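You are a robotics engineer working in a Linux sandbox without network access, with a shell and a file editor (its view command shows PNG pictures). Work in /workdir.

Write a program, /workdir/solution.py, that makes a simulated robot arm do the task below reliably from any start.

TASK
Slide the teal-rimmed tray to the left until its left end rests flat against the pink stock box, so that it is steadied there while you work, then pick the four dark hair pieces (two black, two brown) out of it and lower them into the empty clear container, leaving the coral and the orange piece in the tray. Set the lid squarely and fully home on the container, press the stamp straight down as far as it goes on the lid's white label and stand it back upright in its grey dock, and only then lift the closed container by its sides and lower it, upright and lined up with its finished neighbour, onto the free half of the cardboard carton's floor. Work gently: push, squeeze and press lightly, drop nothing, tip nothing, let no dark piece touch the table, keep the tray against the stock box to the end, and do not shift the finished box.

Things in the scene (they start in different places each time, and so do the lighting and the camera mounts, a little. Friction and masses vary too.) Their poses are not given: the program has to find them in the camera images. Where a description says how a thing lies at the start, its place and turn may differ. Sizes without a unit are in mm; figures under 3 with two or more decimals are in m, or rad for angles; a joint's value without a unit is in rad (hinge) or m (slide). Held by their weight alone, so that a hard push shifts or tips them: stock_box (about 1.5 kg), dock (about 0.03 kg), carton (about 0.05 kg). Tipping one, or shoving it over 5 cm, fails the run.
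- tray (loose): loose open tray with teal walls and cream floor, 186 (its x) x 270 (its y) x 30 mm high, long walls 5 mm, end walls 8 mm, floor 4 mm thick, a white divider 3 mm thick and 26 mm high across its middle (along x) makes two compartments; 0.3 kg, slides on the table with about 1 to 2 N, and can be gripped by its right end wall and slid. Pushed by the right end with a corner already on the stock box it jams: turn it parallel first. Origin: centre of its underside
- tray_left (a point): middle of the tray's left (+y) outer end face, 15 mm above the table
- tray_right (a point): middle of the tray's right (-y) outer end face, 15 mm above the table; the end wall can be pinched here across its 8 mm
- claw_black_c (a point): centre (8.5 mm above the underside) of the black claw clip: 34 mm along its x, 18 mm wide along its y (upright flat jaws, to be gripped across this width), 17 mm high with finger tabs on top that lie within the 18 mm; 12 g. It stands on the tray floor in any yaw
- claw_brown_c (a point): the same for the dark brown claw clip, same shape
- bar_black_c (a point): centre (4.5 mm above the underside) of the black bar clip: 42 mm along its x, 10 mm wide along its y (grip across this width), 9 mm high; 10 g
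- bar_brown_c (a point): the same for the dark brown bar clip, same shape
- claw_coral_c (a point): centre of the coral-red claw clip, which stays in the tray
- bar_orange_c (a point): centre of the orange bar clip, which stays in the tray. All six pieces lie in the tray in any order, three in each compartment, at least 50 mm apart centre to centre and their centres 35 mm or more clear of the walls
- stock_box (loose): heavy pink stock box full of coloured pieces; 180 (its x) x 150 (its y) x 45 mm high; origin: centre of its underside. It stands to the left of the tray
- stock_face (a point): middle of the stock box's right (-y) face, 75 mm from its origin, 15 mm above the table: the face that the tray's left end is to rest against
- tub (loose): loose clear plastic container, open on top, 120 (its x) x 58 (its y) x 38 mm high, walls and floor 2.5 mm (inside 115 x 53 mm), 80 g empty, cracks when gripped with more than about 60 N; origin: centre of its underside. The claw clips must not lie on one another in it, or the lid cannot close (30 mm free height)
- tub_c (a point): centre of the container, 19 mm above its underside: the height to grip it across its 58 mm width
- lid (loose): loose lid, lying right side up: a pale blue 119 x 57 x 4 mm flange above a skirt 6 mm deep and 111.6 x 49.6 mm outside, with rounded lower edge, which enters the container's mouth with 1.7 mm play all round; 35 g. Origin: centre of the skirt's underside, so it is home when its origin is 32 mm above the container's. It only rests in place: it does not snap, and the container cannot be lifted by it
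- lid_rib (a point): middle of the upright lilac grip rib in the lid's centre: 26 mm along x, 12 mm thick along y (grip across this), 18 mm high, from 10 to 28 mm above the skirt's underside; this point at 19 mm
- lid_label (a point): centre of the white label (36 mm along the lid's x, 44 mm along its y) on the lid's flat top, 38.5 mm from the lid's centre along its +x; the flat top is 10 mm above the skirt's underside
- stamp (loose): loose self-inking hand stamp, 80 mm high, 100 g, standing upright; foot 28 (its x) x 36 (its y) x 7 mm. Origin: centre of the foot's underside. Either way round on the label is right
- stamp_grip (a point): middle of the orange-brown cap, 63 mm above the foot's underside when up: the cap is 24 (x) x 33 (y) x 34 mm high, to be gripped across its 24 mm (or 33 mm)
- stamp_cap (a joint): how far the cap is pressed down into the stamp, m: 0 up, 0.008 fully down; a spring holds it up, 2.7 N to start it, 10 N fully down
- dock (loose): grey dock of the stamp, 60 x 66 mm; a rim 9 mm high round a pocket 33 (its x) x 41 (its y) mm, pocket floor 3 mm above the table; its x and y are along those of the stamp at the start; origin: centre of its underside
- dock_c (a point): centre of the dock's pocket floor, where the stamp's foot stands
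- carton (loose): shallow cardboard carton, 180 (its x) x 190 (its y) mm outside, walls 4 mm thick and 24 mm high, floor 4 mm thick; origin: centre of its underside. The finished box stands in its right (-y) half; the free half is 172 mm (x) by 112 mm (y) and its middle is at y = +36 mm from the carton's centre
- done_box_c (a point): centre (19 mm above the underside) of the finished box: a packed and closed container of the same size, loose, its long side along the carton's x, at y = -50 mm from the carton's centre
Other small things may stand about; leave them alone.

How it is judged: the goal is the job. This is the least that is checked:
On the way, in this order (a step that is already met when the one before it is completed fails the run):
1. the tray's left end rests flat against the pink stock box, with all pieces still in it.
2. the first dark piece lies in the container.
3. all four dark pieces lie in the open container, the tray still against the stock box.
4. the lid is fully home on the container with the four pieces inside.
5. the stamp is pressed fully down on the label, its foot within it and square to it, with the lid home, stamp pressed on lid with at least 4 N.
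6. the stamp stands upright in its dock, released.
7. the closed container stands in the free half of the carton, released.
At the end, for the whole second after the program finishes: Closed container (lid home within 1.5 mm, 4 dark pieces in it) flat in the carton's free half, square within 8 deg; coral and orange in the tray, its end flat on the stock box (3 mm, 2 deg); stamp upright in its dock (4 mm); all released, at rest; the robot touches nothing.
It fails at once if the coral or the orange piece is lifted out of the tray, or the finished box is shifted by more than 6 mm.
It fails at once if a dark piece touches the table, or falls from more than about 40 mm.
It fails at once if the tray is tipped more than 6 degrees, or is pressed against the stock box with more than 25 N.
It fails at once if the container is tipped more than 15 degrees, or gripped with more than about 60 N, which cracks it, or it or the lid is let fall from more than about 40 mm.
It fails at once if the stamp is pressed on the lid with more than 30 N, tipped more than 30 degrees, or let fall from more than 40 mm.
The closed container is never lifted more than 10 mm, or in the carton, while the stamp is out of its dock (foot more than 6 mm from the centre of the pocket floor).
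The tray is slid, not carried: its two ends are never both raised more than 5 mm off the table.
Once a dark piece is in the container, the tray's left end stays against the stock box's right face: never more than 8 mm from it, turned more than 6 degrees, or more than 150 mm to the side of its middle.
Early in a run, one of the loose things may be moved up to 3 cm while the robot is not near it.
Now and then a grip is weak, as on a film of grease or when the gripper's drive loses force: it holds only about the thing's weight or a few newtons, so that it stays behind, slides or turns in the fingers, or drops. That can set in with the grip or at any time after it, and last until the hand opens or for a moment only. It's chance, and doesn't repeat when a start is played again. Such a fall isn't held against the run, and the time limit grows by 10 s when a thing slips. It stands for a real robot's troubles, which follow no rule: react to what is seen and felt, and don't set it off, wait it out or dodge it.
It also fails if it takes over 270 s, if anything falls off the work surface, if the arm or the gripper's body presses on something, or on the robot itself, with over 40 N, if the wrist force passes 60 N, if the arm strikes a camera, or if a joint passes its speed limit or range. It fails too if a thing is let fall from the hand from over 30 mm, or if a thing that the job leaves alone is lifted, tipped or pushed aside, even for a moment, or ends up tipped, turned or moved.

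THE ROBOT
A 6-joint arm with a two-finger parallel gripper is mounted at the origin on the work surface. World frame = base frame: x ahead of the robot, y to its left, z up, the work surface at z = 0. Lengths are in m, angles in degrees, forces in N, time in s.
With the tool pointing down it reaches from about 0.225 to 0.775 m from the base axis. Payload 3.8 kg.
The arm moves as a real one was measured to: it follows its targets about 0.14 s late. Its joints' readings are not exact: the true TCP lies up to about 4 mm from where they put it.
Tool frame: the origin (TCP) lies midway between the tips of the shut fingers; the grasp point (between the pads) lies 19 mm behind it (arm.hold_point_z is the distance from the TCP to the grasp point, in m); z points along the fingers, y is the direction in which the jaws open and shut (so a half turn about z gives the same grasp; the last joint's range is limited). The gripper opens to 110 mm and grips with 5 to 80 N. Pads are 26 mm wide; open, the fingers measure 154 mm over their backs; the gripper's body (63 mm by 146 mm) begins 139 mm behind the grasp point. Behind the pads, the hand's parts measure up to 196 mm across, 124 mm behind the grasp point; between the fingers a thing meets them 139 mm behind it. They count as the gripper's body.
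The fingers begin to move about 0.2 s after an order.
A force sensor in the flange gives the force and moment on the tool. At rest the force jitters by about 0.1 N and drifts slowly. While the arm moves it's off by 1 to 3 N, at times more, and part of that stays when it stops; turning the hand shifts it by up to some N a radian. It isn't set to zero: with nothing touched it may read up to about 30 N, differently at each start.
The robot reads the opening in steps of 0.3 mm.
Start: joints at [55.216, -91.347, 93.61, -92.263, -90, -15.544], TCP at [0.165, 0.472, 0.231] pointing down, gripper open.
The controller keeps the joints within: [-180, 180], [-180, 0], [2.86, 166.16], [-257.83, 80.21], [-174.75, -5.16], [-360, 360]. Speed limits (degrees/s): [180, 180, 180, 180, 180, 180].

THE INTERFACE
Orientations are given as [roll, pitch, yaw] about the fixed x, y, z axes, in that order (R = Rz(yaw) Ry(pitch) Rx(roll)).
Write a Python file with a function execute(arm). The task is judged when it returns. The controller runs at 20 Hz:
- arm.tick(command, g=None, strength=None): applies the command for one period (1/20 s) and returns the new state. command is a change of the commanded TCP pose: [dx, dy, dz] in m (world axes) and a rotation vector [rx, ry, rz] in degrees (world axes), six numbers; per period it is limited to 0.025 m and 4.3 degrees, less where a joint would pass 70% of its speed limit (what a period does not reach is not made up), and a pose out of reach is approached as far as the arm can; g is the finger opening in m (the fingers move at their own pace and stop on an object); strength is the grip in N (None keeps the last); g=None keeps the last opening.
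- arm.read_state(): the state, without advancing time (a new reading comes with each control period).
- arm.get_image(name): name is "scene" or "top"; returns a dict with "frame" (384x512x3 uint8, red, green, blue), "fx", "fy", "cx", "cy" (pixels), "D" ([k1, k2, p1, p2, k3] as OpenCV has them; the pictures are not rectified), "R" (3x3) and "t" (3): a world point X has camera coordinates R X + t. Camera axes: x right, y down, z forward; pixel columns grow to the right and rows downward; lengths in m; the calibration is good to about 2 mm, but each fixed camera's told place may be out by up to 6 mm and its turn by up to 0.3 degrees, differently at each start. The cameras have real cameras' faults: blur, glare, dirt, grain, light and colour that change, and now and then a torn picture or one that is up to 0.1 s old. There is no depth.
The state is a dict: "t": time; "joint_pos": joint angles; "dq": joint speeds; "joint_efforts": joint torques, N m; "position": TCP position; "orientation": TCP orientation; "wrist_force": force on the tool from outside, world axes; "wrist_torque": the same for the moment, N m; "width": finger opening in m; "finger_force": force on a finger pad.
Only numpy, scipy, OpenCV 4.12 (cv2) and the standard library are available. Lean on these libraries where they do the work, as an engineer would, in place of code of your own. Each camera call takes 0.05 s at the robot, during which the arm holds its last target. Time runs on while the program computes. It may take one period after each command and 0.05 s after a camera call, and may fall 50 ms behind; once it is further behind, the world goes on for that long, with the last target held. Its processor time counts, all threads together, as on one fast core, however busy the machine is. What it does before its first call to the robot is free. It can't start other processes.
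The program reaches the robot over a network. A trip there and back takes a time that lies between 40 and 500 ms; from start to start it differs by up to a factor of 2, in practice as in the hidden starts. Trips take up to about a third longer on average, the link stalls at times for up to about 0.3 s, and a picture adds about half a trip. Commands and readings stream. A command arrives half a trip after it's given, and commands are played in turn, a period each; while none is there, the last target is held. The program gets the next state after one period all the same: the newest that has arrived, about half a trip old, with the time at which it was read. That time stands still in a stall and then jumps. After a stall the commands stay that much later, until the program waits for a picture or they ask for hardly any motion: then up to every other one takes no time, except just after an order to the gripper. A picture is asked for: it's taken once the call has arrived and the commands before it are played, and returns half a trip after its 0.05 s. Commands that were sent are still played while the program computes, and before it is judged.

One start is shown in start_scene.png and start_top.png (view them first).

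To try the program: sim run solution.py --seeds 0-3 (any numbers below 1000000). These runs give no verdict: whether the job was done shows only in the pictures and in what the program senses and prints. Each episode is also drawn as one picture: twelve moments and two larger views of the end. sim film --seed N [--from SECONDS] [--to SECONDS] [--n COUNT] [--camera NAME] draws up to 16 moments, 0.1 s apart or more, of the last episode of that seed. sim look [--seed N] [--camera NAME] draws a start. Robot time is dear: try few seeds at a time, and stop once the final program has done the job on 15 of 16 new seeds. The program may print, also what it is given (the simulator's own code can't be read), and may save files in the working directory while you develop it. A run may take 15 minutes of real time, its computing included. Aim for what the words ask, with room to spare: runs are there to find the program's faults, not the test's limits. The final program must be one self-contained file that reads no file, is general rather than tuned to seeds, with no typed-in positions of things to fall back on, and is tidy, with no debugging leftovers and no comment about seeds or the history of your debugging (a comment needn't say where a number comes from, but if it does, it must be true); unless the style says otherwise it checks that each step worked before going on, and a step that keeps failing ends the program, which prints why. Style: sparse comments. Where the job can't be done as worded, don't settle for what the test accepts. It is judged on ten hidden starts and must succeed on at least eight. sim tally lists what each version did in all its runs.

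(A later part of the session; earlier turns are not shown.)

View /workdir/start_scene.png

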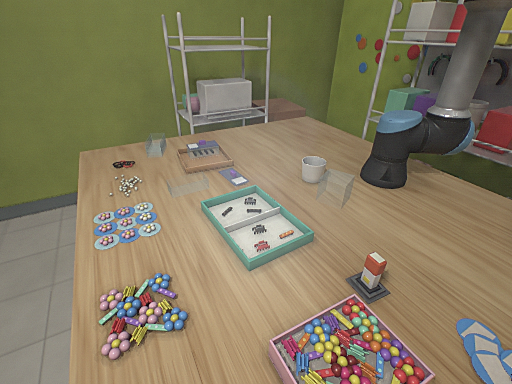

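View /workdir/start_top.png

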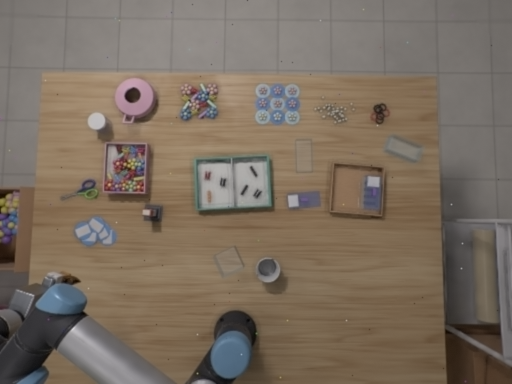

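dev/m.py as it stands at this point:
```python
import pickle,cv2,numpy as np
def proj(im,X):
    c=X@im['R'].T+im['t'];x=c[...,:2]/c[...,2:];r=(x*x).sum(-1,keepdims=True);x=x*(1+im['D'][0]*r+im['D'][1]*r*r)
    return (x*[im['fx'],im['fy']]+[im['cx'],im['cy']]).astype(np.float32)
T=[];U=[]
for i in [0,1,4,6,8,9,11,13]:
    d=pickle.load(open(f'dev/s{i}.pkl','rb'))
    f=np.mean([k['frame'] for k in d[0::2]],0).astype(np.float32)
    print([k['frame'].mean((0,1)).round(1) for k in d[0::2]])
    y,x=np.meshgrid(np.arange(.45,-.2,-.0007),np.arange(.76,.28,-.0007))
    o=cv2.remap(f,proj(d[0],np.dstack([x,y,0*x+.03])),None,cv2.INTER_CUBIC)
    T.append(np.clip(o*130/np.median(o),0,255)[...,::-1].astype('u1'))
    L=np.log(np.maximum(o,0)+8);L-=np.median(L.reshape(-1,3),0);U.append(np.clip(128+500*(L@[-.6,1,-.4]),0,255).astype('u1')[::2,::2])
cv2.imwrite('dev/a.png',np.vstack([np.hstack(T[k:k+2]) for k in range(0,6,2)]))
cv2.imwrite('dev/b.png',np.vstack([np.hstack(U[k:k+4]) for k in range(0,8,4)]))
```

```bash
cd /workdir; cat > dev/vis.py <<'E'
"""Pack the dark hair pieces, close and stamp the container, and stand it in the carton.

Lengths are in mm and angles in degrees. A pose is [x, y, yaw] on the table.
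"""
from collections import namedtuple
from itertools import product

import cv2
import numpy as np
from scipy.optimize import least_squares

cv2.setNumThreads(1)

TRAY, STOCK, TUB, LID = (186, 270), (180, 150), (120, 58), (119, 57)
DOCK, CAP, CARTON = (60, 66), (24, 33), (180, 190)
BAR, CLAW = (42, 10), (34, 18)
LABEL_X = 38.5
REACH = (225, 790)

Piece = namedtuple("Piece", "pose size score redness")


class Failure(Exception):
    pass


def rot(yaw):
    c, s = np.cos(np.radians(yaw)), np.sin(np.radians(yaw))
    return np.array([[c, -s], [s, c]])


def wrap(angle, period=360):
    return (angle + period / 2) % period - period / 2


def offset(pose, x=0.0, y=0.0, yaw=0.0):
    return np.r_[pose[:2] + rot(pose[2]) @ [x, y], pose[2] + yaw]


def local(pose, points):
    return (np.asarray(points)[..., :2] - pose[:2]) @ rot(pose[2])


def apart(a, b):
    return np.hypot(a[0] - b[0], a[1] - b[1])


def outside(pose, size, points):
    """Signed distance of points from a rectangle."""
    d = np.abs(local(pose, points)) - np.divide(size, 2)
    return np.linalg.norm(np.maximum(d, 0), axis=-1) + np.minimum(d.max(-1), 0)


def corners(size, pose=(0, 0, 0)):
    return np.array([[1, -1], [1, 1], [-1, 1], [-1, -1]]) * size / 2 @ rot(pose[2]).T + pose[:2]


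def clearance(a, size_a, b, size_b):
    return min(outside(a, size_a, corners(size_b, b)).min(), outside(b, size_b, corners(size_a, a)).min())


# Models are lists of (shade, polygon), drawn in order. Each shade's colour is fitted to the picture.

IGNORE = 255


def flat(shade, size, z, x=0, y=0):
    return [(shade, np.c_[corners(size, (x, y, 0)), [z] * 4])]


def sides(shades, size, low, high, y=0):
    """Faces looking outward, or inward when low and high are swapped."""
    c = corners(size, (0, y, 0))
    return [(s, np.array([[*a, low], [*b, low], [*b, high], [*a, high]]))
            for s, a, b in zip(np.broadcast_to(shades, 4), c, np.roll(c, -1, 0))]


def lid_model(z):
    return (sides(1, LID, z + 6, z + 10) + flat(1, LID, z + 10) + flat(2, (111.6, 49.6), z + 6)
            + flat(3, (36, 44), z + 10, LABEL_X) + sides(4, (26, 12), z + 10, z + 28) + flat(5, (26, 12), z + 28))


def piece_model(size, z):
    if size == BAR:
        return sides(1, BAR, z, z + 8) + flat(1, BAR, z + 8)
    return flat(2, (24, 8), z + 10) + flat(1, (34, 6), z + 9, 0, 6) + flat(1, (34, 6), z + 9, 0, -6)


def stamp_model(z):
    return (sides(4, (28, 36), z + 5, z + 7) + flat(4, (28, 36), z + 7)
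            + sides([5, 6, 5, 6], (22, 30), z + 7, z + 46) + sides([7, 8, 7, 8], CAP, z + 46, z + 80)
            + flat(9, CAP, z + 80) + flat(10, (18, 27), z + 80))


DOCK_MODEL = (sides(1, DOCK, 0, 3) + flat(1, DOCK, 3) + sides(2, (43, 51), 3, 9) + flat(3, (43, 51), 9)
              + flat(11, (33, 41), 9))
TRAY_MODEL = (flat(IGNORE, (176, 254), 4) + sides([1, 2, 3, 4], (176, 254), 30, 4) + sides([5, 6, 7, 8], TRAY, 0, 30)
              + [f for s in (-1, 1) for f in flat(9, (5, 270), 30, s * 90.5) + flat(9, (186, 8), 30, 0, s * 131)])
STOCK_MODEL = (sides([1, 2, 3, 4], STOCK, 0, 45) + flat(5, STOCK, 45) + flat(6, (172, 142), 45)
               + flat(IGNORE, (164, 134), 45))
TUB_MODEL = (flat(1, TUB, 1) + sides(2, TUB, 0, 38) + sides(2, (115, 53), 38, 2.5)
             + [f for s in (-1, 1) for f in flat(3, (2.5, 58), 38, s * 58.75) + flat(3, (120, 2.5), 38, 0, s * 27.75)])


class View:
    """The median of a few pictures from one camera. Poses are in the camera's idea of the world."""

    def __init__(self, shots):
        cam = shots[0]
        self.R, self.t, self.D = np.array(cam["R"]), 1000 * np.array(cam["t"]), cam["D"]
        self.f, self.c = np.array([cam["fx"], cam["fy"]]), np.array([cam["cx"], cam["cy"]])
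        a, b, c = [np.float32(s["frame"]) * np.float32(120 / s["frame"].mean()) for s in shots]
        self.rgb = np.maximum(np.minimum(a, b), np.minimum(np.maximum(a, b), c))
        self.ycc = cv2.cvtColor(self.rgb, cv2.COLOR_RGB2YCrCb)
        log = np.log(self.rgb + 8)
        table = self.sample(log, self.grid(np.array([500, 0, 0]), (500, 1000), 20), 0)
        log -= np.median(table.reshape(-1, 3), 0)
        mix = np.float32([[0.3, 0.59, 0.11], [-0.6, 1, -0.4], [-1, 0, 1]])
        self.light, self.green, self.blue = cv2.split(cv2.transform(log, mix))

    def project(self, points):
        p = points @ self.R.T + self.t
        u = p[..., :2] / p[..., 2:]
        r2 = u[..., :1] ** 2 + u[..., 1:] ** 2
        return u * (1 + self.D[0] * r2 + self.D[1] * r2 * r2) * self.f + self.c

    @staticmethod
    def grid(pose, size, step):
        axes = [step * np.arange(-n, n + 1) for n in np.int32(np.divide(size, 2 * step))]
        return np.stack(np.meshgrid(*axes, indexing="ij"), -1) @ rot(pose[2]).T + pose[:2]

    def sample(self, image, grid, z):
        pixels = self.project(np.dstack([grid, np.full(grid.shape[:2], z)]))
        return cv2.remap(image, np.float32(pixels), None, cv2.INTER_LINEAR, borderMode=cv2.BORDER_REPLICATE)

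    def search(self, layers, window, centre, span, yaws, step=3, allowed=None, count=1, spacing=60):
        """Best (pose, score) matches of layers (image, height, [(value, size, x, y)]) by correlation."""
        origin = np.zeros(3)
        cells = self.grid(origin, window, step)
        template = np.zeros((*cells.shape[:2], len(layers)), np.float32)
        for k, (_, _, rects) in enumerate(layers):
            for value, size, *at in rects:
                cover = np.clip(0.5 - outside(offset(origin, *at), size, cells) / step, 0, 1)
                template[..., k] += cover * (value - template[..., k])
        template = cv2.GaussianBlur(template, (0, 0), 3 / step)
        grid = self.grid(np.r_[centre[:2], 0], [2 * span + np.hypot(*window)] * 2, step)
        plan = np.dstack([self.sample(image, grid, z) for image, z, _ in layers])
        radius = np.linalg.norm(grid, axis=-1)
        valid = (radius > REACH[0]) & (radius < REACH[1]) & (np.linalg.norm(grid - centre[:2], axis=-1) < span)
        if allowed:
            valid &= allowed(grid)
        n = len(grid)
        h, w = template.shape[0] // 2, template.shape[1] // 2
        best, best_yaw = np.full((n, n), -1, np.float32), np.zeros((n, n))
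        for yaw in yaws:
            turn = cv2.getRotationMatrix2D((n // 2, n // 2), -float(yaw), 1)
            turned = cv2.warpAffine(plan, turn, (n, n), borderMode=cv2.BORDER_REFLECT)
            score = np.pad(cv2.matchTemplate(turned, template, cv2.TM_CCOEFF_NORMED), ((h, h), (w, w)))
            score = cv2.warpAffine(score, turn, (n, n), flags=cv2.INTER_LINEAR | cv2.WARP_INVERSE_MAP)
            best_yaw[score > best] = yaw
            best = np.maximum(best, score)
        found = []
        for _ in range(count):
            best[~valid] = -1
            at = np.unravel_index(best.argmax(), best.shape)
            found.append((np.r_[grid[at], best_yaw[at]], float(best[at])))
            valid &= np.linalg.norm(grid - grid[at], axis=-1) > spacing
        return found

    def fit(self, model, pose, margin=3, blur=(0.85, 2.3), weight=(1, 2), grain=False):
        """Refine a pose by matching a blurred drawing of the model to brightness and colour."""
        zoom = 8
        shade, faces = np.array([s for s, _ in model]), np.array([f for _, f in model])

        def pixels(p):
            return self.project(np.dstack([faces[..., :2] @ rot(p[2]).T + p[:2], faces[..., 2]]))

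        outline = pixels(pose).reshape(-1, 2)
        low = np.maximum(np.int32(outline.min(0)) - margin - 2, 0)
        high = np.minimum(np.int32(outline.max(0)) + margin + 4, self.light.shape[::-1])
        w, h = high - low

        def draw(p):
            canvas = np.zeros((h * zoom, w * zoom), np.uint8)
            for s, face in zip(shade, np.int32(16 * ((pixels(p) - low + 0.5) * zoom - 0.5))):
                if cv2.contourArea(face, True) < 0:
                    cv2.fillConvexPoly(canvas, face, int(s), cv2.LINE_8, 4)
            return canvas

        first = draw(pose)[zoom // 2::zoom, zoom // 2::zoom]
        mask = (cv2.dilate(first, np.ones((2 * margin + 1,) * 2)) > 0) & (first != IGNORE)
        rows, cols = np.nonzero(mask)
        ground = np.c_[cols / w, rows[:, None] == np.unique(rows)] if grain else np.c_[cols / w, rows / h, rows >= 0]
        ground = np.linalg.qr(ground)[0]
        data = self.ycc[low[1]:high[1], low[0]:high[0]][mask]
        data = data - ground @ (ground.T @ data)
        unit = np.array([1, 1, np.degrees(1 / np.abs(faces[..., :2]).max())])

        def residual(d):
            canvas = draw(pose + d * unit)
            cover = np.dstack([cv2.resize(cv2.compare(canvas, int(s), cv2.CMP_EQ), (w, h), interpolation=cv2.INTER_AREA)
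                               for s in set(shade) - {IGNORE}]) / np.float32(255)
            parts = []
            for sigma, gain, seen in zip(blur, weight, (data[:, :1], data[:, 1:])):
                a = cv2.GaussianBlur(cover, (0, 0), sigma)[mask].reshape(len(seen), -1)
                a = a - ground @ (ground.T @ a)
                colours = np.linalg.solve(a.T @ a + 0.01 * np.eye(a.shape[1]), a.T @ seen)
                parts.append(gain * (seen - a @ colours).ravel())
            return np.concatenate(parts)

        def jacobian(d):
            return np.stack([residual(d + e) - residual(d - e) for e in np.eye(3) * 0.6], 1) / 1.2

        scale = 1.5 * np.abs(residual(np.zeros(3))).mean() + 1e-3
        return pose + unit * least_squares(residual, np.zeros(3), jacobian, loss="soft_l1", f_scale=scale,
                                           x_scale=3, ftol=1e-3, max_nfev=7).x


WORKSPACE = np.array([500.0, 0.0, 0.0])


def region(near, turn, step):
    """Where to search: the whole workspace, or round the last known pose."""
    if near is None:
        return WORKSPACE, 560, np.arange(-turn, turn + 1, step)
    return near, 55, near[2] + step * np.arange(-5, 6)


def accept(match, least, name):
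    if match[1] < least:
        raise Failure(f"cannot see the {name} (best match {match[1]:.2f})")
    SCORES[name] = round(match[1], 2)  #D
    return match[0]
SCORES = {}  #D


def find_tray(view, near=None):
    layers = [(np.clip(view.green, 0, 0.25), 25, [(1, (190, 272)), (0.15, (172, 250))])]
    match = view.search(layers, (216, 300), *region(near, 24, 3), step=4)[0]
    return view.fit(TRAY_MODEL, accept(match, 0.45, "tray"), weight=(0.3, 2))


def find_stock(view, near=None):
    layers = [(np.clip(np.abs(view.green), 0, 0.06), 40, [(1, STOCK)])]
    pose = accept(view.search(layers, (220, 190), *region(near, 20, 4), step=5)[0], 0.35, "stock box")
    ridge = np.minimum(cv2.morphologyEx(view.light, cv2.MORPH_TOPHAT, np.ones((5, 5))), 0.3)
    layers = [(ridge, 45, [(1, STOCK), (0, (172, 142))])]
    pose = view.search(layers, (200, 170), pose, 20, pose[2] + np.arange(-8, 9), step=2)[0][0]
    return view.fit(STOCK_MODEL, pose, margin=2, weight=(1, 0))


def lid_layers(view, z):
    return [(np.clip(view.blue, 0, 0.7), z + 10, [(0.6, LID), (0.45, (36, 44), LABEL_X)]),
            (np.clip(view.light, -0.7, 0.7), z + 10, [(-0.25, LID), (0.3, (36, 44), LABEL_X)]),
            (2 * view.green, z + 22, [(-0.1, LID), (-0.35, (28, 16))])]


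def find_lid(view, near, z=0, span=55, allowed=None, name="lid"):
    match = view.search(lid_layers(view, z), (150, 88), near, span, np.arange(0, 360, 8), 4, allowed)[0]
    return view.fit(lid_model(z), view.fit(lid_model(z), accept(match, 0.55, name)))


def find_lid_and_finished(view):
    """Of the two lids in sight, the finished box's is the one with carton walls round it."""
    lids = [pose for pose, _ in view.search(lid_layers(view, 16), (150, 88), *region(None, 180, 12), 6, count=2)]
    edges = cv2.morphologyEx(view.light, cv2.MORPH_GRADIENT, np.ones((5, 5)))

    def walled(pose):
        e = view.sample(edges, view.grid(offset(np.r_[pose[:2], wrap(pose[2], 180)], 0, 50), CARTON, 5), 20)
        return min(np.median(side) for side in (e[0], e[-1], e[:, 0], e[:, -1]))

    loose, finished = sorted(lids, key=walled)
    return find_lid(view, loose, span=25), find_finished(view, finished)


def find_finished(view, near):
    pose = find_lid(view, near, 32, 45, name="finished box")
    return np.r_[pose[:2], wrap(pose[2], 180)]


def find_tub(view, others, near=None):
    def allowed(grid):
        return np.all([outside(pose, size, grid) > 22 for pose, size in others], 0)

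    outline = view.light - cv2.blur(view.light, (7, 1))
    layers = [(np.clip(view.blue, -0.2, 0.35), 15, [(0.12, TUB)]),
              (np.minimum(np.abs(outline), 0.04), 30, [(0.02, (120, 66)), (0, (120, 46))])]
    match = view.search(layers, (150, 86), *region(near, 30, 5), step=4, allowed=allowed)[0]
    pose = accept(match, 0.45, "container")
    for _ in range(2):
        pose = view.fit(TUB_MODEL, pose, margin=4, weight=(1, 3), grain=True)
    return pose


def find_stamp(view, others, near=None):
    def allowed(grid):
        return np.all([outside(pose, size, grid) > 20 for pose, size in others], 0)

    cap = np.minimum(cv2.morphologyEx(view.light + view.blue, cv2.MORPH_TOPHAT, np.ones((11, 11))), 0.7)
    base = cv2.morphologyEx(view.light, cv2.MORPH_OPEN, np.ones((9, 9)))
    layers = [(cap, 83, [(0.7, (20, 28))]), (np.maximum(base, -0.8), 4, [(-0.6, DOCK)]),
              (np.clip(view.blue, -0.1, 0.4), 4, [(0.3, DOCK), (0.1, (30, 36))])]
    match = view.search(layers, (90, 96), *region(near, 45, 9), step=4, allowed=allowed)[0]
    model = DOCK_MODEL + stamp_model(3)
    return view.fit(model, view.fit(model, accept(match, 0.5, "stamp in its dock")))


def find_pieces(view, centre, span, z, allowed, count):
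    shapes = {BAR: [(-1, BAR)], CLAW: [(-1, CLAW), (0, (34, 6)), (-0.6, (22, 6))]}
    matches = [(score, size, pose) for size, rects in shapes.items()
               for pose, score in view.search([(view.ycc[..., 0], z + 8, rects)], np.add(size, 18), centre, span,
                                              np.arange(0, 180, 12), 2, allowed, count, 20)]
    pieces = []
    for score, size, pose in sorted(matches, key=lambda m: -m[0]):
        if score > 0.55 and len(pieces) < count and all(apart(pose, p.pose) > 20 for p in pieces):
            pose = view.fit(piece_model(size, z), pose, margin=2, weight=(1, 0))
            body = view.sample(view.ycc, view.grid(pose, np.subtract(size, 4), 2), z + 8).mean((0, 1))
            around = view.sample(view.ycc, view.grid(pose, np.add(size, 28), 2), z + 8)
            change = body - np.median(np.vstack([around[0], around[-1], around[:, 0], around[:, -1]]), 0)
            pieces.append(Piece(pose, size, score, change[1] / max(-change[0], 1)))
    return pieces


def pieces_in_tray(view, tray, count):
    def allowed(grid):
        return (outside(tray, TRAY, grid) < -24) & (np.abs(local(tray, grid)[..., 1]) > 18)

    return find_pieces(view, tray, 135, 4, allowed, count)
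E
cat > dev/tv.py <<'E'
import sys,pickle,time;sys.path.insert(0,'dev')
from vis import *
np.set_printoptions(precision=1,suppress=True,linewidth=220)
T=[]
for i in range(int(sys.argv[1]),int(sys.argv[2])):
    d=pickle.load(open(f'dev/s{i}.pkl','rb'));ts=[time.process_time()];tk=lambda:ts.append(time.process_time())
    try:
        v=View(d[0:6:2]);tk();tr=find_tray(v);tk();st=find_stock(v);tk();lid,fin=find_lid_and_finished(v);tk()
        o=[(tr,TRAY),(st,STOCK),(lid,LID),(offset(fin,0,50),CARTON)]
        tub=find_tub(v,o);tk();sp=find_stamp(v,o);tk();ps=pieces_in_tray(v,tr,6);tk()
    except Failure as e: print(i,e);continue
    s=View(d[1:6:2])
    print(i,tr,st,lid,fin,tub,sp,list(SCORES.values()),np.diff(ts)*10)
    print('    ',[(p.size[1],round(p.score,2),round(float(p.redness),2)) for p in sorted(ps,key=lambda p:p.redness)])
    def sf(m,p,**k):
        q=p
        for _ in range(3): q=s.fit(m,q,blur=(.5,1.2),**k)
        return q-p
    print('     scene-top',sf(TRAY_MODEL,tr),sf(STOCK_MODEL,st),sf(lid_model(0),lid),sf(DOCK_MODEL+stamp_model(3),sp),'tub Y/C',v.fit(TUB_MODEL,tub,4,weight=(1,0),grain=True)-tub,v.fit(TUB_MODEL,tub,4,weight=(0,1),grain=True)-tub)
    im=cv2.resize(np.clip(v.rgb,0,255).astype('u1')[...,::-1],None,fx=3,fy=3,interpolation=cv2.INTER_CUBIC)
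    for p,sz,z in [(tr,TRAY,30),(st,STOCK,45),(lid,LID,10),(offset(lid,38.5),(36,44),10),(fin,LID,42),(offset(fin,0,50),CARTON,24),(tub,TUB,38),(sp,CAP,83),(sp,DOCK,3)]+[(p.pose,p.size,12) for p in ps]:
        cv2.polylines(im,[np.int32((v.project(np.c_[corners(sz,p),[z]*4])*3+1)*16)],True,(0,255,255),1,cv2.LINE_AA,4)
    T.append(im[330:780,270:1230])
for k in range(0,len(T)-7,8): cv2.imwrite(f'dev/o{k//8}.png',np.vstack([np.hstack(T[j:j+2]) for j in range(k,k+8,2)]))
E
OMP_NUM_THREADS=1 OPENBLAS_NUM_THREADS=1 python3 dev/tv.py 0 20
```

View /workdir/dev/o0.png

```text
0 [638.8  80.2   2.2] [640.8 -16.1  -0.3] [ 609.5 -169.4  246. ] [ 440.  -479.2   -4.2] [ 410.8 -119.5   -2.5] [335.7 302.7   3.4] [0.71, 0.61, 0.93, 0.79, 0.93, 0.75] [0.2 3.4 1.6 4.1 2.5 3.  0.8]
     [(10, 0.92, 0.02), (10, 0.95, 0.02), (18, 0.93, 0.03), (18, 0.89, 0.04), (18, 0.96, 0.18), (10, 0.93, 0.25)]
     scene-top [-8.8 -4.3  0.5] [ 1.7 15.8  5.9] [-9.4 -5.2  0.3] [ 1.1 -4.2  6.5] tub Y/C [ 0.2  0.1 -0.5] [-0.1 -0.2  0.2]
1 [ 27.8 275.4   1.7] [ 72. 257.  -0.] [ 572.8 -244.1  265.4] [ 404.8 -490.6   -5.3] [ 433.8 -238.4   -1.3] [440.3 256.9  12.3] [0.94, 0.64, 0.92, 0.82, 0.9, 0.78] [0.2 6.1 1.6 5.  3.4 4.1 1.4]
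     [(10, 0.66, 0.07), (10, 0.8, 0.08), (10, 0.69, 0.08), (10, 0.65, 0.09), (10, 0.75, 0.1), (18, 0.62, 0.3)]
     scene-top [-2.6  2.6 -4.6] [ -0.7 -17.5  -3.3] [8.8 0.3 0.2] [ 6.  -6.7 -2.9] tub Y/C [ 2.9 -2.3 -3.6] [-0.2  0.4  0.5]
2 [557.8 114.9  -5.5] [563.5 373.   -3.7] [ 446.5 -138.9    7.7] [ 484.  -395.1    4.3] [ 625.5 -127.9    7.8] [366.8 298.3   2.7] [0.71, 0.49, 0.93, 0.84, 0.89, 0.85] [0.1 2.7 1.5 3.9 2.3 3.1 0.8]
     [(18, 0.95, 0.01), (18, 0.91, 0.01), (10, 0.95, 0.01), (10, 0.74, 0.02), (18, 0.89, 0.16), (18, 0.69, 0.22)]
     scene-top [-2.8  7.6  0.6] [2.5 0.8 0.7] [-4.1 11.6  0.3] [-5.   2.4 -1. ] tub Y/C [ 1.9 -1.3  0.2] [-2.3  0.6  0.1]
3 [  72.9 -247.2    7.4] [  49.7 -268.2   -0.7] [459.  -91.1 210.4] [ 375.6 -355.     4. ] [ 602.1 -234.5   -1.3] [353.5 288.4  20.5] [0.79, 0.72, 0.94, 0.76, 0.88, 0.84] [0.1 4.  2.4 4.2 2.4 3.  0.8]
     [(10, 0.6, 0.01), (10, 0.74, 0.02), (10, 0.68, 0.02), (10, 0.72, 0.07), (10, 0.58, 0.08)]
     scene-top [-7.6  8.3 -7.6] [21.2 61.7  3.2] [ 1.9 -2.8  0.4] [-2.5 -0.8  0.8] tub Y/C [-1.2  0.5 -0.2] [ 1.3 -1.3 -0.3]
4 [617.4  23.3  -4.1] [559.4 353.5  -0.1] [ 623.6 -206.9   -3.6] [ 437.9 -468.3    4.9] [ 416.5 -247.2    4.9] [424.8 272.4 -17.7] [0.76, 0.53, 0.93, 0.85, 0.86, 0.79] [0.1 3.3 1.8 4.2 2.7 3.2 0.8]
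     [(10, 0.94, 0.02), (18, 0.96, 0.02), (18, 0.86, 0.03), (10, 0.79, 0.03), (18, 0.95, 0.16), (10, 0.77, 0.18)]
     scene-top [2.3 8.3 0.4] [ 0.7 -0.8 -1.6] [0.  7.2 0.1] [-0.4  3.8 -1.4] tub Y/C [0.  1.4 0.3] [-0.2 -2.  -0.2]
5 [630.7 121.1  -5.4] [548.4 371.1  -4.9] [ 578.4 -255.3   -2.3] [ 378.  -383.2    5.4] [442.7 -85.   -8.7] [327.3 298.6  -1.1] [0.76, 0.57, 0.94, 0.84, 0.93, 0.76] [0.1 3.  2.  4.  2.5 3.1 0.9]
     [(10, 0.95, 0.03), (10, 0.95, 0.03), (18, 0.91, 0.04), (18, 0.93, 0.04), (18, 0.93, 0.21), (10, 0.88, 0.24)]
     scene-top [3.4 1.1 0.4] [-6.2  3.2  3.3] [ 4.7 -3.4  0.5] [-0.1 -2.5  1. ] tub Y/C [-3.   3.2 -2.4] [ 0.1 -0.5  0.4]
6 [565.4  15.4   3.7] [584.9 385.6  -2.2] [ 419.3 -173.6  332.6] [ 341.2 -468.7   -1.6] [ 654.4 -188.5    7.6] [383.9 333.  -22.6] [0.8, 0.65, 0.93, 0.88, 0.9, 0.79] [0.1 2.4 1.6 3.8 2.4 3.4 0.9]
     [(18, 0.96, 0.01), (18, 0.96, 0.01), (10, 0.96, 0.02), (10, 0.96, 0.02), (18, 0.85, 0.14), (10, 0.91, 0.23)]
     scene-top [ 0.9  3.6 -0.1] [-2.1 -0.3 -0.5] [-3.   4.7  0.6] [-2.1  3.7  3.7] tub Y/C [ 1.6 -1.3 -0.1] [-2.2  1.6 -0.4]
7 [568.1 104.9  -1.2] [543.  379.8   2.1] [ 639.2 -136.7  351.2] [ 461.9 -400.4   -2.9] [ 443.9 -137.7  -10.7] [357.6 284.2  -7.8] [0.78, 0.66, 0.93, 0.78, 0.89, 0.85] [0.1 2.8 2.  3.8 2.5 3.  0.8]
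     [(18, 0.94, 0.01), (18, 0.94, 0.01), (10, 0.92, 0.01), (10, 0.97, 0.02), (18, 0.95, 0.17), (10, 0.87, 0.29)]
     scene-top [ 0.5  2.  -0.4] [2.  0.8 0.7] [2.4 2.4 0.1] [ 5.   1.8 -0.9] tub Y/C [ 0.9 -1.7 -0.2] [-0.9  1.6  0.1]
8 [462.6  11.3  -1.3] [568.5 342.3  -0.3] [ 383.1 -233.8  290.6] [ 581.6 -367.8   -5.3] [ 668.2 -164.9   -2.8] [338.3 341.1 -14.7] [0.8, 0.58, 0.9, 0.81, 0.72, 0.8] [0.1 2.9 1.7 3.8 2.4 3.3 0.9]
     [(18, 0.93, -0.01), (10, 0.96, -0.0), (18, 0.94, -0.0), (10, 0.96, 0.01), (18, 0.96, 0.19), (10, 0.83, 0.31)]
     scene-top [ 4.9  2.4 -0.4] [ 2.9  2.1 -0.8] [ 5.8  2.2 -0.5] [5.2 3.5 2.9] tub Y/C [-4.4  1.3  0.3] [ 1.5 -1.   0. ]
9 [651.7  95.9   4.9] [587.4 402.4   2.4] [ 406.  -238.   194.5] [ 539.2 -460.1    1.8] [ 601.8 -131.6   -9.2] [368.  370.3 -10.1] [0.77, 0.67, 0.9, 0.81, 0.89, 0.7] [0.1 2.6 1.7 3.4 2.2 3.1 0.9]
     [(10, 0.93, -0.01), (18, 0.96, -0.01), (18, 0.95, -0.01), (10, 0.95, 0.01), (18, 0.96, 0.16), (10, 0.82, 0.2)]
     scene-top [-8.8  3.2  0.1] [-0.1  0.6  0.1] [-7.4  5.3  1. ] [-11.8  -0.4  -4.3] tub Y/C [ 1.1 -0.9 -0.7] [-1.5  0.4  0.1]
10 [551.4  98.2   3.6] [150.7 364.4  -1.6] [ 430.3 -150.8   -3.7] [ 493.4 -384.2    3.5] [ 622.9 -129.9   -3. ] [360.  282.6  -3.9] [0.77, 0.59, 0.87, 0.8, 0.88, 0.79] [0.1 1.8 1.8 3.6 2.5 3.1 0.9]
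     [(18, 0.96, -0.01), (10, 0.96, -0.0), (18, 0.96, 0.0), (10, 0.96, 0.01), (18, 0.91, 0.21), (10, 0.87, 0.25)]
     scene-top [-0.   4.6  0.3] [ 0.7  9.4 -4.4] [0.7 4.3 0.3] [-0.5  3.1 -1.6] tub Y/C [-3.7  1.1  1.5] [ 0.8 -0.3 -0.1]
11 [ 44.  323.9   0. ] [ 338.1 -160.    -0.5] [ 602.8 -154.4   -3.6] [ 456.6 -394.7   -5.6] [552.4 325.6  19.9] [351.9 309.5  -7. ] [1.0, 0.68, 0.88, 0.67, 0.71, 0.87] [0.1 1.6 1.6 3.6 2.6 3.  0.6]
     [(10, 0.73, -0.06), (10, 0.66, -0.01), (18, 0.57, -0.01)]
     scene-top [-12.4 -27.7 -15.9] [  3.7 -47.4  13.8] [5.7 0.6 0.6] [ 6.  -2.4 -0. ] tub Y/C [-3.4  0.4 -2.7] [1.8 4.3 0.9]
12 [637.4 133.6  -4.9] [566.6 364.9  -3.3] [460.7 -65.1 215.1] [ 513.8 -446.7    6.1] [ 576.  -132.8   -8.7] [307.8 318.1   8.3] [0.75, 0.52, 0.93, 0.76, 0.92, 0.85] [0.1 2.8 2.3 3.8 2.4 3.  0.9]
     [(18, 0.87, -0.01), (18, 0.94, -0.0), (10, 0.9, -0.0), (10, 0.94, 0.0), (18, 0.86, 0.21), (10, 0.84, 0.23)]
     scene-top [-1.3 -3.4  0.4] [ 0. -0.  0.] [1.  0.7 0. ] [ 2.8 -0.1  1.5] tub Y/C [ 0.6 -1.4  0.1] [-1.5  0.8  0.1]
13 [559.4  49.1  -5.6] [500.1 326.1  -5.3] [ 595.4 -163.1  171.9] [ 565.1 -441.7   -0.6] [ 428.7 -217.1   10. ] [318.8 289.5   9.2] [0.77, 0.6, 0.93, 0.85, 0.87, 0.77] [0.1 2.2 1.6 3.5 2.6 3.1 0.9]
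     [(10, 0.94, 0.0), (18, 0.94, 0.01), (18, 0.95, 0.01), (10, 0.96, 0.01), (18, 0.87, 0.18), (10, 0.9, 0.25)]
     scene-top [-6.   0.3 -0.1] [-16.8   2.3   2.9] [-8.7 -3.1 -0.5] [-8.  -2.   2.8] tub Y/C [0.6 1.6 0.5] [-1.  -1.5  0. ]
14 [470.7  24.    2.7] [564.3 331.    2.5] [ 376.4 -216.4  228.5] [ 488.4 -508.6   -3.9] [ 552.5 -253.1    7.8] [393.2 265.1   8.2] [0.77, 0.65, 0.91, 0.81, 0.87, 0.82] [0.1 2.9 1.6 3.7 2.2 2.8 0.8]
     [(10, 0.93, 0.02), (18, 0.96, 0.02), (10, 0.88, 0.03), (18, 0.96, 0.03), (18, 0.95, 0.18), (10, 0.68, 0.39)]
     scene-top [6.7 0.2 0.1] [0.2 1.1 0.1] [5.  4.5 0.4] [ 3.  -1.8 -1.4] tub Y/C [ 1.8 -1.  -0.1] [-2.   1.9  0.3]
15 [558.7  65.7   3.7] [511.8 352.6  -0.4] [ 387.5 -226.    84.6] [ 588.2 -368.2    4.6] [ 582.9 -152.6   12.1] [340.8 305.9  20.9] [0.72, 0.61, 0.91, 0.8, 0.92, 0.82] [0.1 2.1 1.4 3.5 2.4 3.  0.8]
     [(18, 0.95, -0.01), (10, 0.97, -0.0), (18, 0.96, 0.0), (10, 0.94, 0.0), (18, 0.82, 0.23), (10, 0.86, 0.24)]
     scene-top [ 7.6 11.   0.5] [11.   1.9 -0.4] [10.6 20.9  0.2] [10.6 11.4 -0.5] tub Y/C [ 2.  -2.4 -1.3] [-0.7  0.6  0.4]
16 [537.2  39.   -1.6] [587.6 402.4  -4.2] [ 386.9 -213.   273.7] [ 483.8 -475.6   -2.3] [ 521.1 -180.1  -11. ] [393.  335.1 -19.6] [0.77, 0.62, 0.94, 0.8, 0.9, 0.8] [0.1 2.5 2.1 3.7 2.4 3.3 0.8]
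     [(18, 0.95, -0.01), (18, 0.96, 0.01), (10, 0.92, 0.01), (10, 0.96, 0.02), (18, 0.95, 0.17), (10, 0.91, 0.24)]
     scene-top [ 0.9 -1.3 -0.2] [ 0.5  0.8 -0.2] [ 1.8  6.  -0.7] [ 1.  -3.2 -2.4] tub Y/C [ 1.2 -2.1  0.4] [-0.8  1.5 -0.4]
17 [532.  110.8   1. ] [555.5 375.   -1.3] [ 437.  -140.5    9.3] [ 467.  -392.8   -1.3] [ 619.1 -132.6   -0.8] [347.8 271.1   4. ] [0.79, 0.61, 0.93, 0.83, 0.9, 0.8] [0.1 3.2 1.5 4.3 3.  3.8 1.5]
     [(18, 0.92, 0.02), (10, 0.95, 0.02), (10, 0.94, 0.02), (18, 0.95, 0.03), (18, 0.88, 0.18), (18, 0.69, 0.24)]
     scene-top [11.1 -2.3  0.5] [-0.2  0.  -0.2] [10.9 -4.4  0.3] [10.4 -5.5  1.1] tub Y/C [-5.9  2.3 -0.7] [0. 0. 0.]
18 [568.  111.5   0.7] [ 52.1 251.   -5.5] [ 629.4 -148.2  352.8] [ 425.6 -387.5   -2.5] [ 450.8 -125.5   -7.7] [358.8 299.4 -16.7] [0.73, 0.74, 0.92, 0.81, 0.87, 0.77] [0.1 2.2 2.3 4.8 3.2 3.7 1.2]
     [(18, 0.89, 0.0), (18, 0.95, 0.01), (10, 0.93, 0.01), (10, 0.96, 0.01), (10, 0.81, 0.18), (18, 0.95, 0.21)]
     scene-top [ 2.5  5.  -0. ] [-4.5  1.9  4.6] [-0.2  5.7 -0. ] [3.4 2.5 3.2] tub Y/C [-0.2  1.5 -0.7] [-0.5 -1.3  0.4]
19 [544.  123.6   0.5] [548.4 385.9  -3.8] [ 453.8 -135.4    0.2] [ 437.9 -387.     0.9] [ 617.7 -143.     7.9] [364.7 289.5   1.1] [0.75, 0.66, 0.93, 0.78, 0.91, 0.84] [0.1 2.4 1.6 3.8 2.6 3.1 0.9]
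     [(10, 0.97, 0.0), (18, 0.92, 0.0), (18, 0.95, 0.01), (10, 0.92, 0.01), (18, 0.9, 0.17), (10, 0.88, 0.28)]
     scene-top [-3.4 -4.   0.1] [-4.1  0.5 -0.1] [-6.7 -3.6  0.5] [-6.2 -1.5 -0.2] tub Y/C [-0.7  0.2  0.6] [ 3.2 -1.3 -0.4]
```

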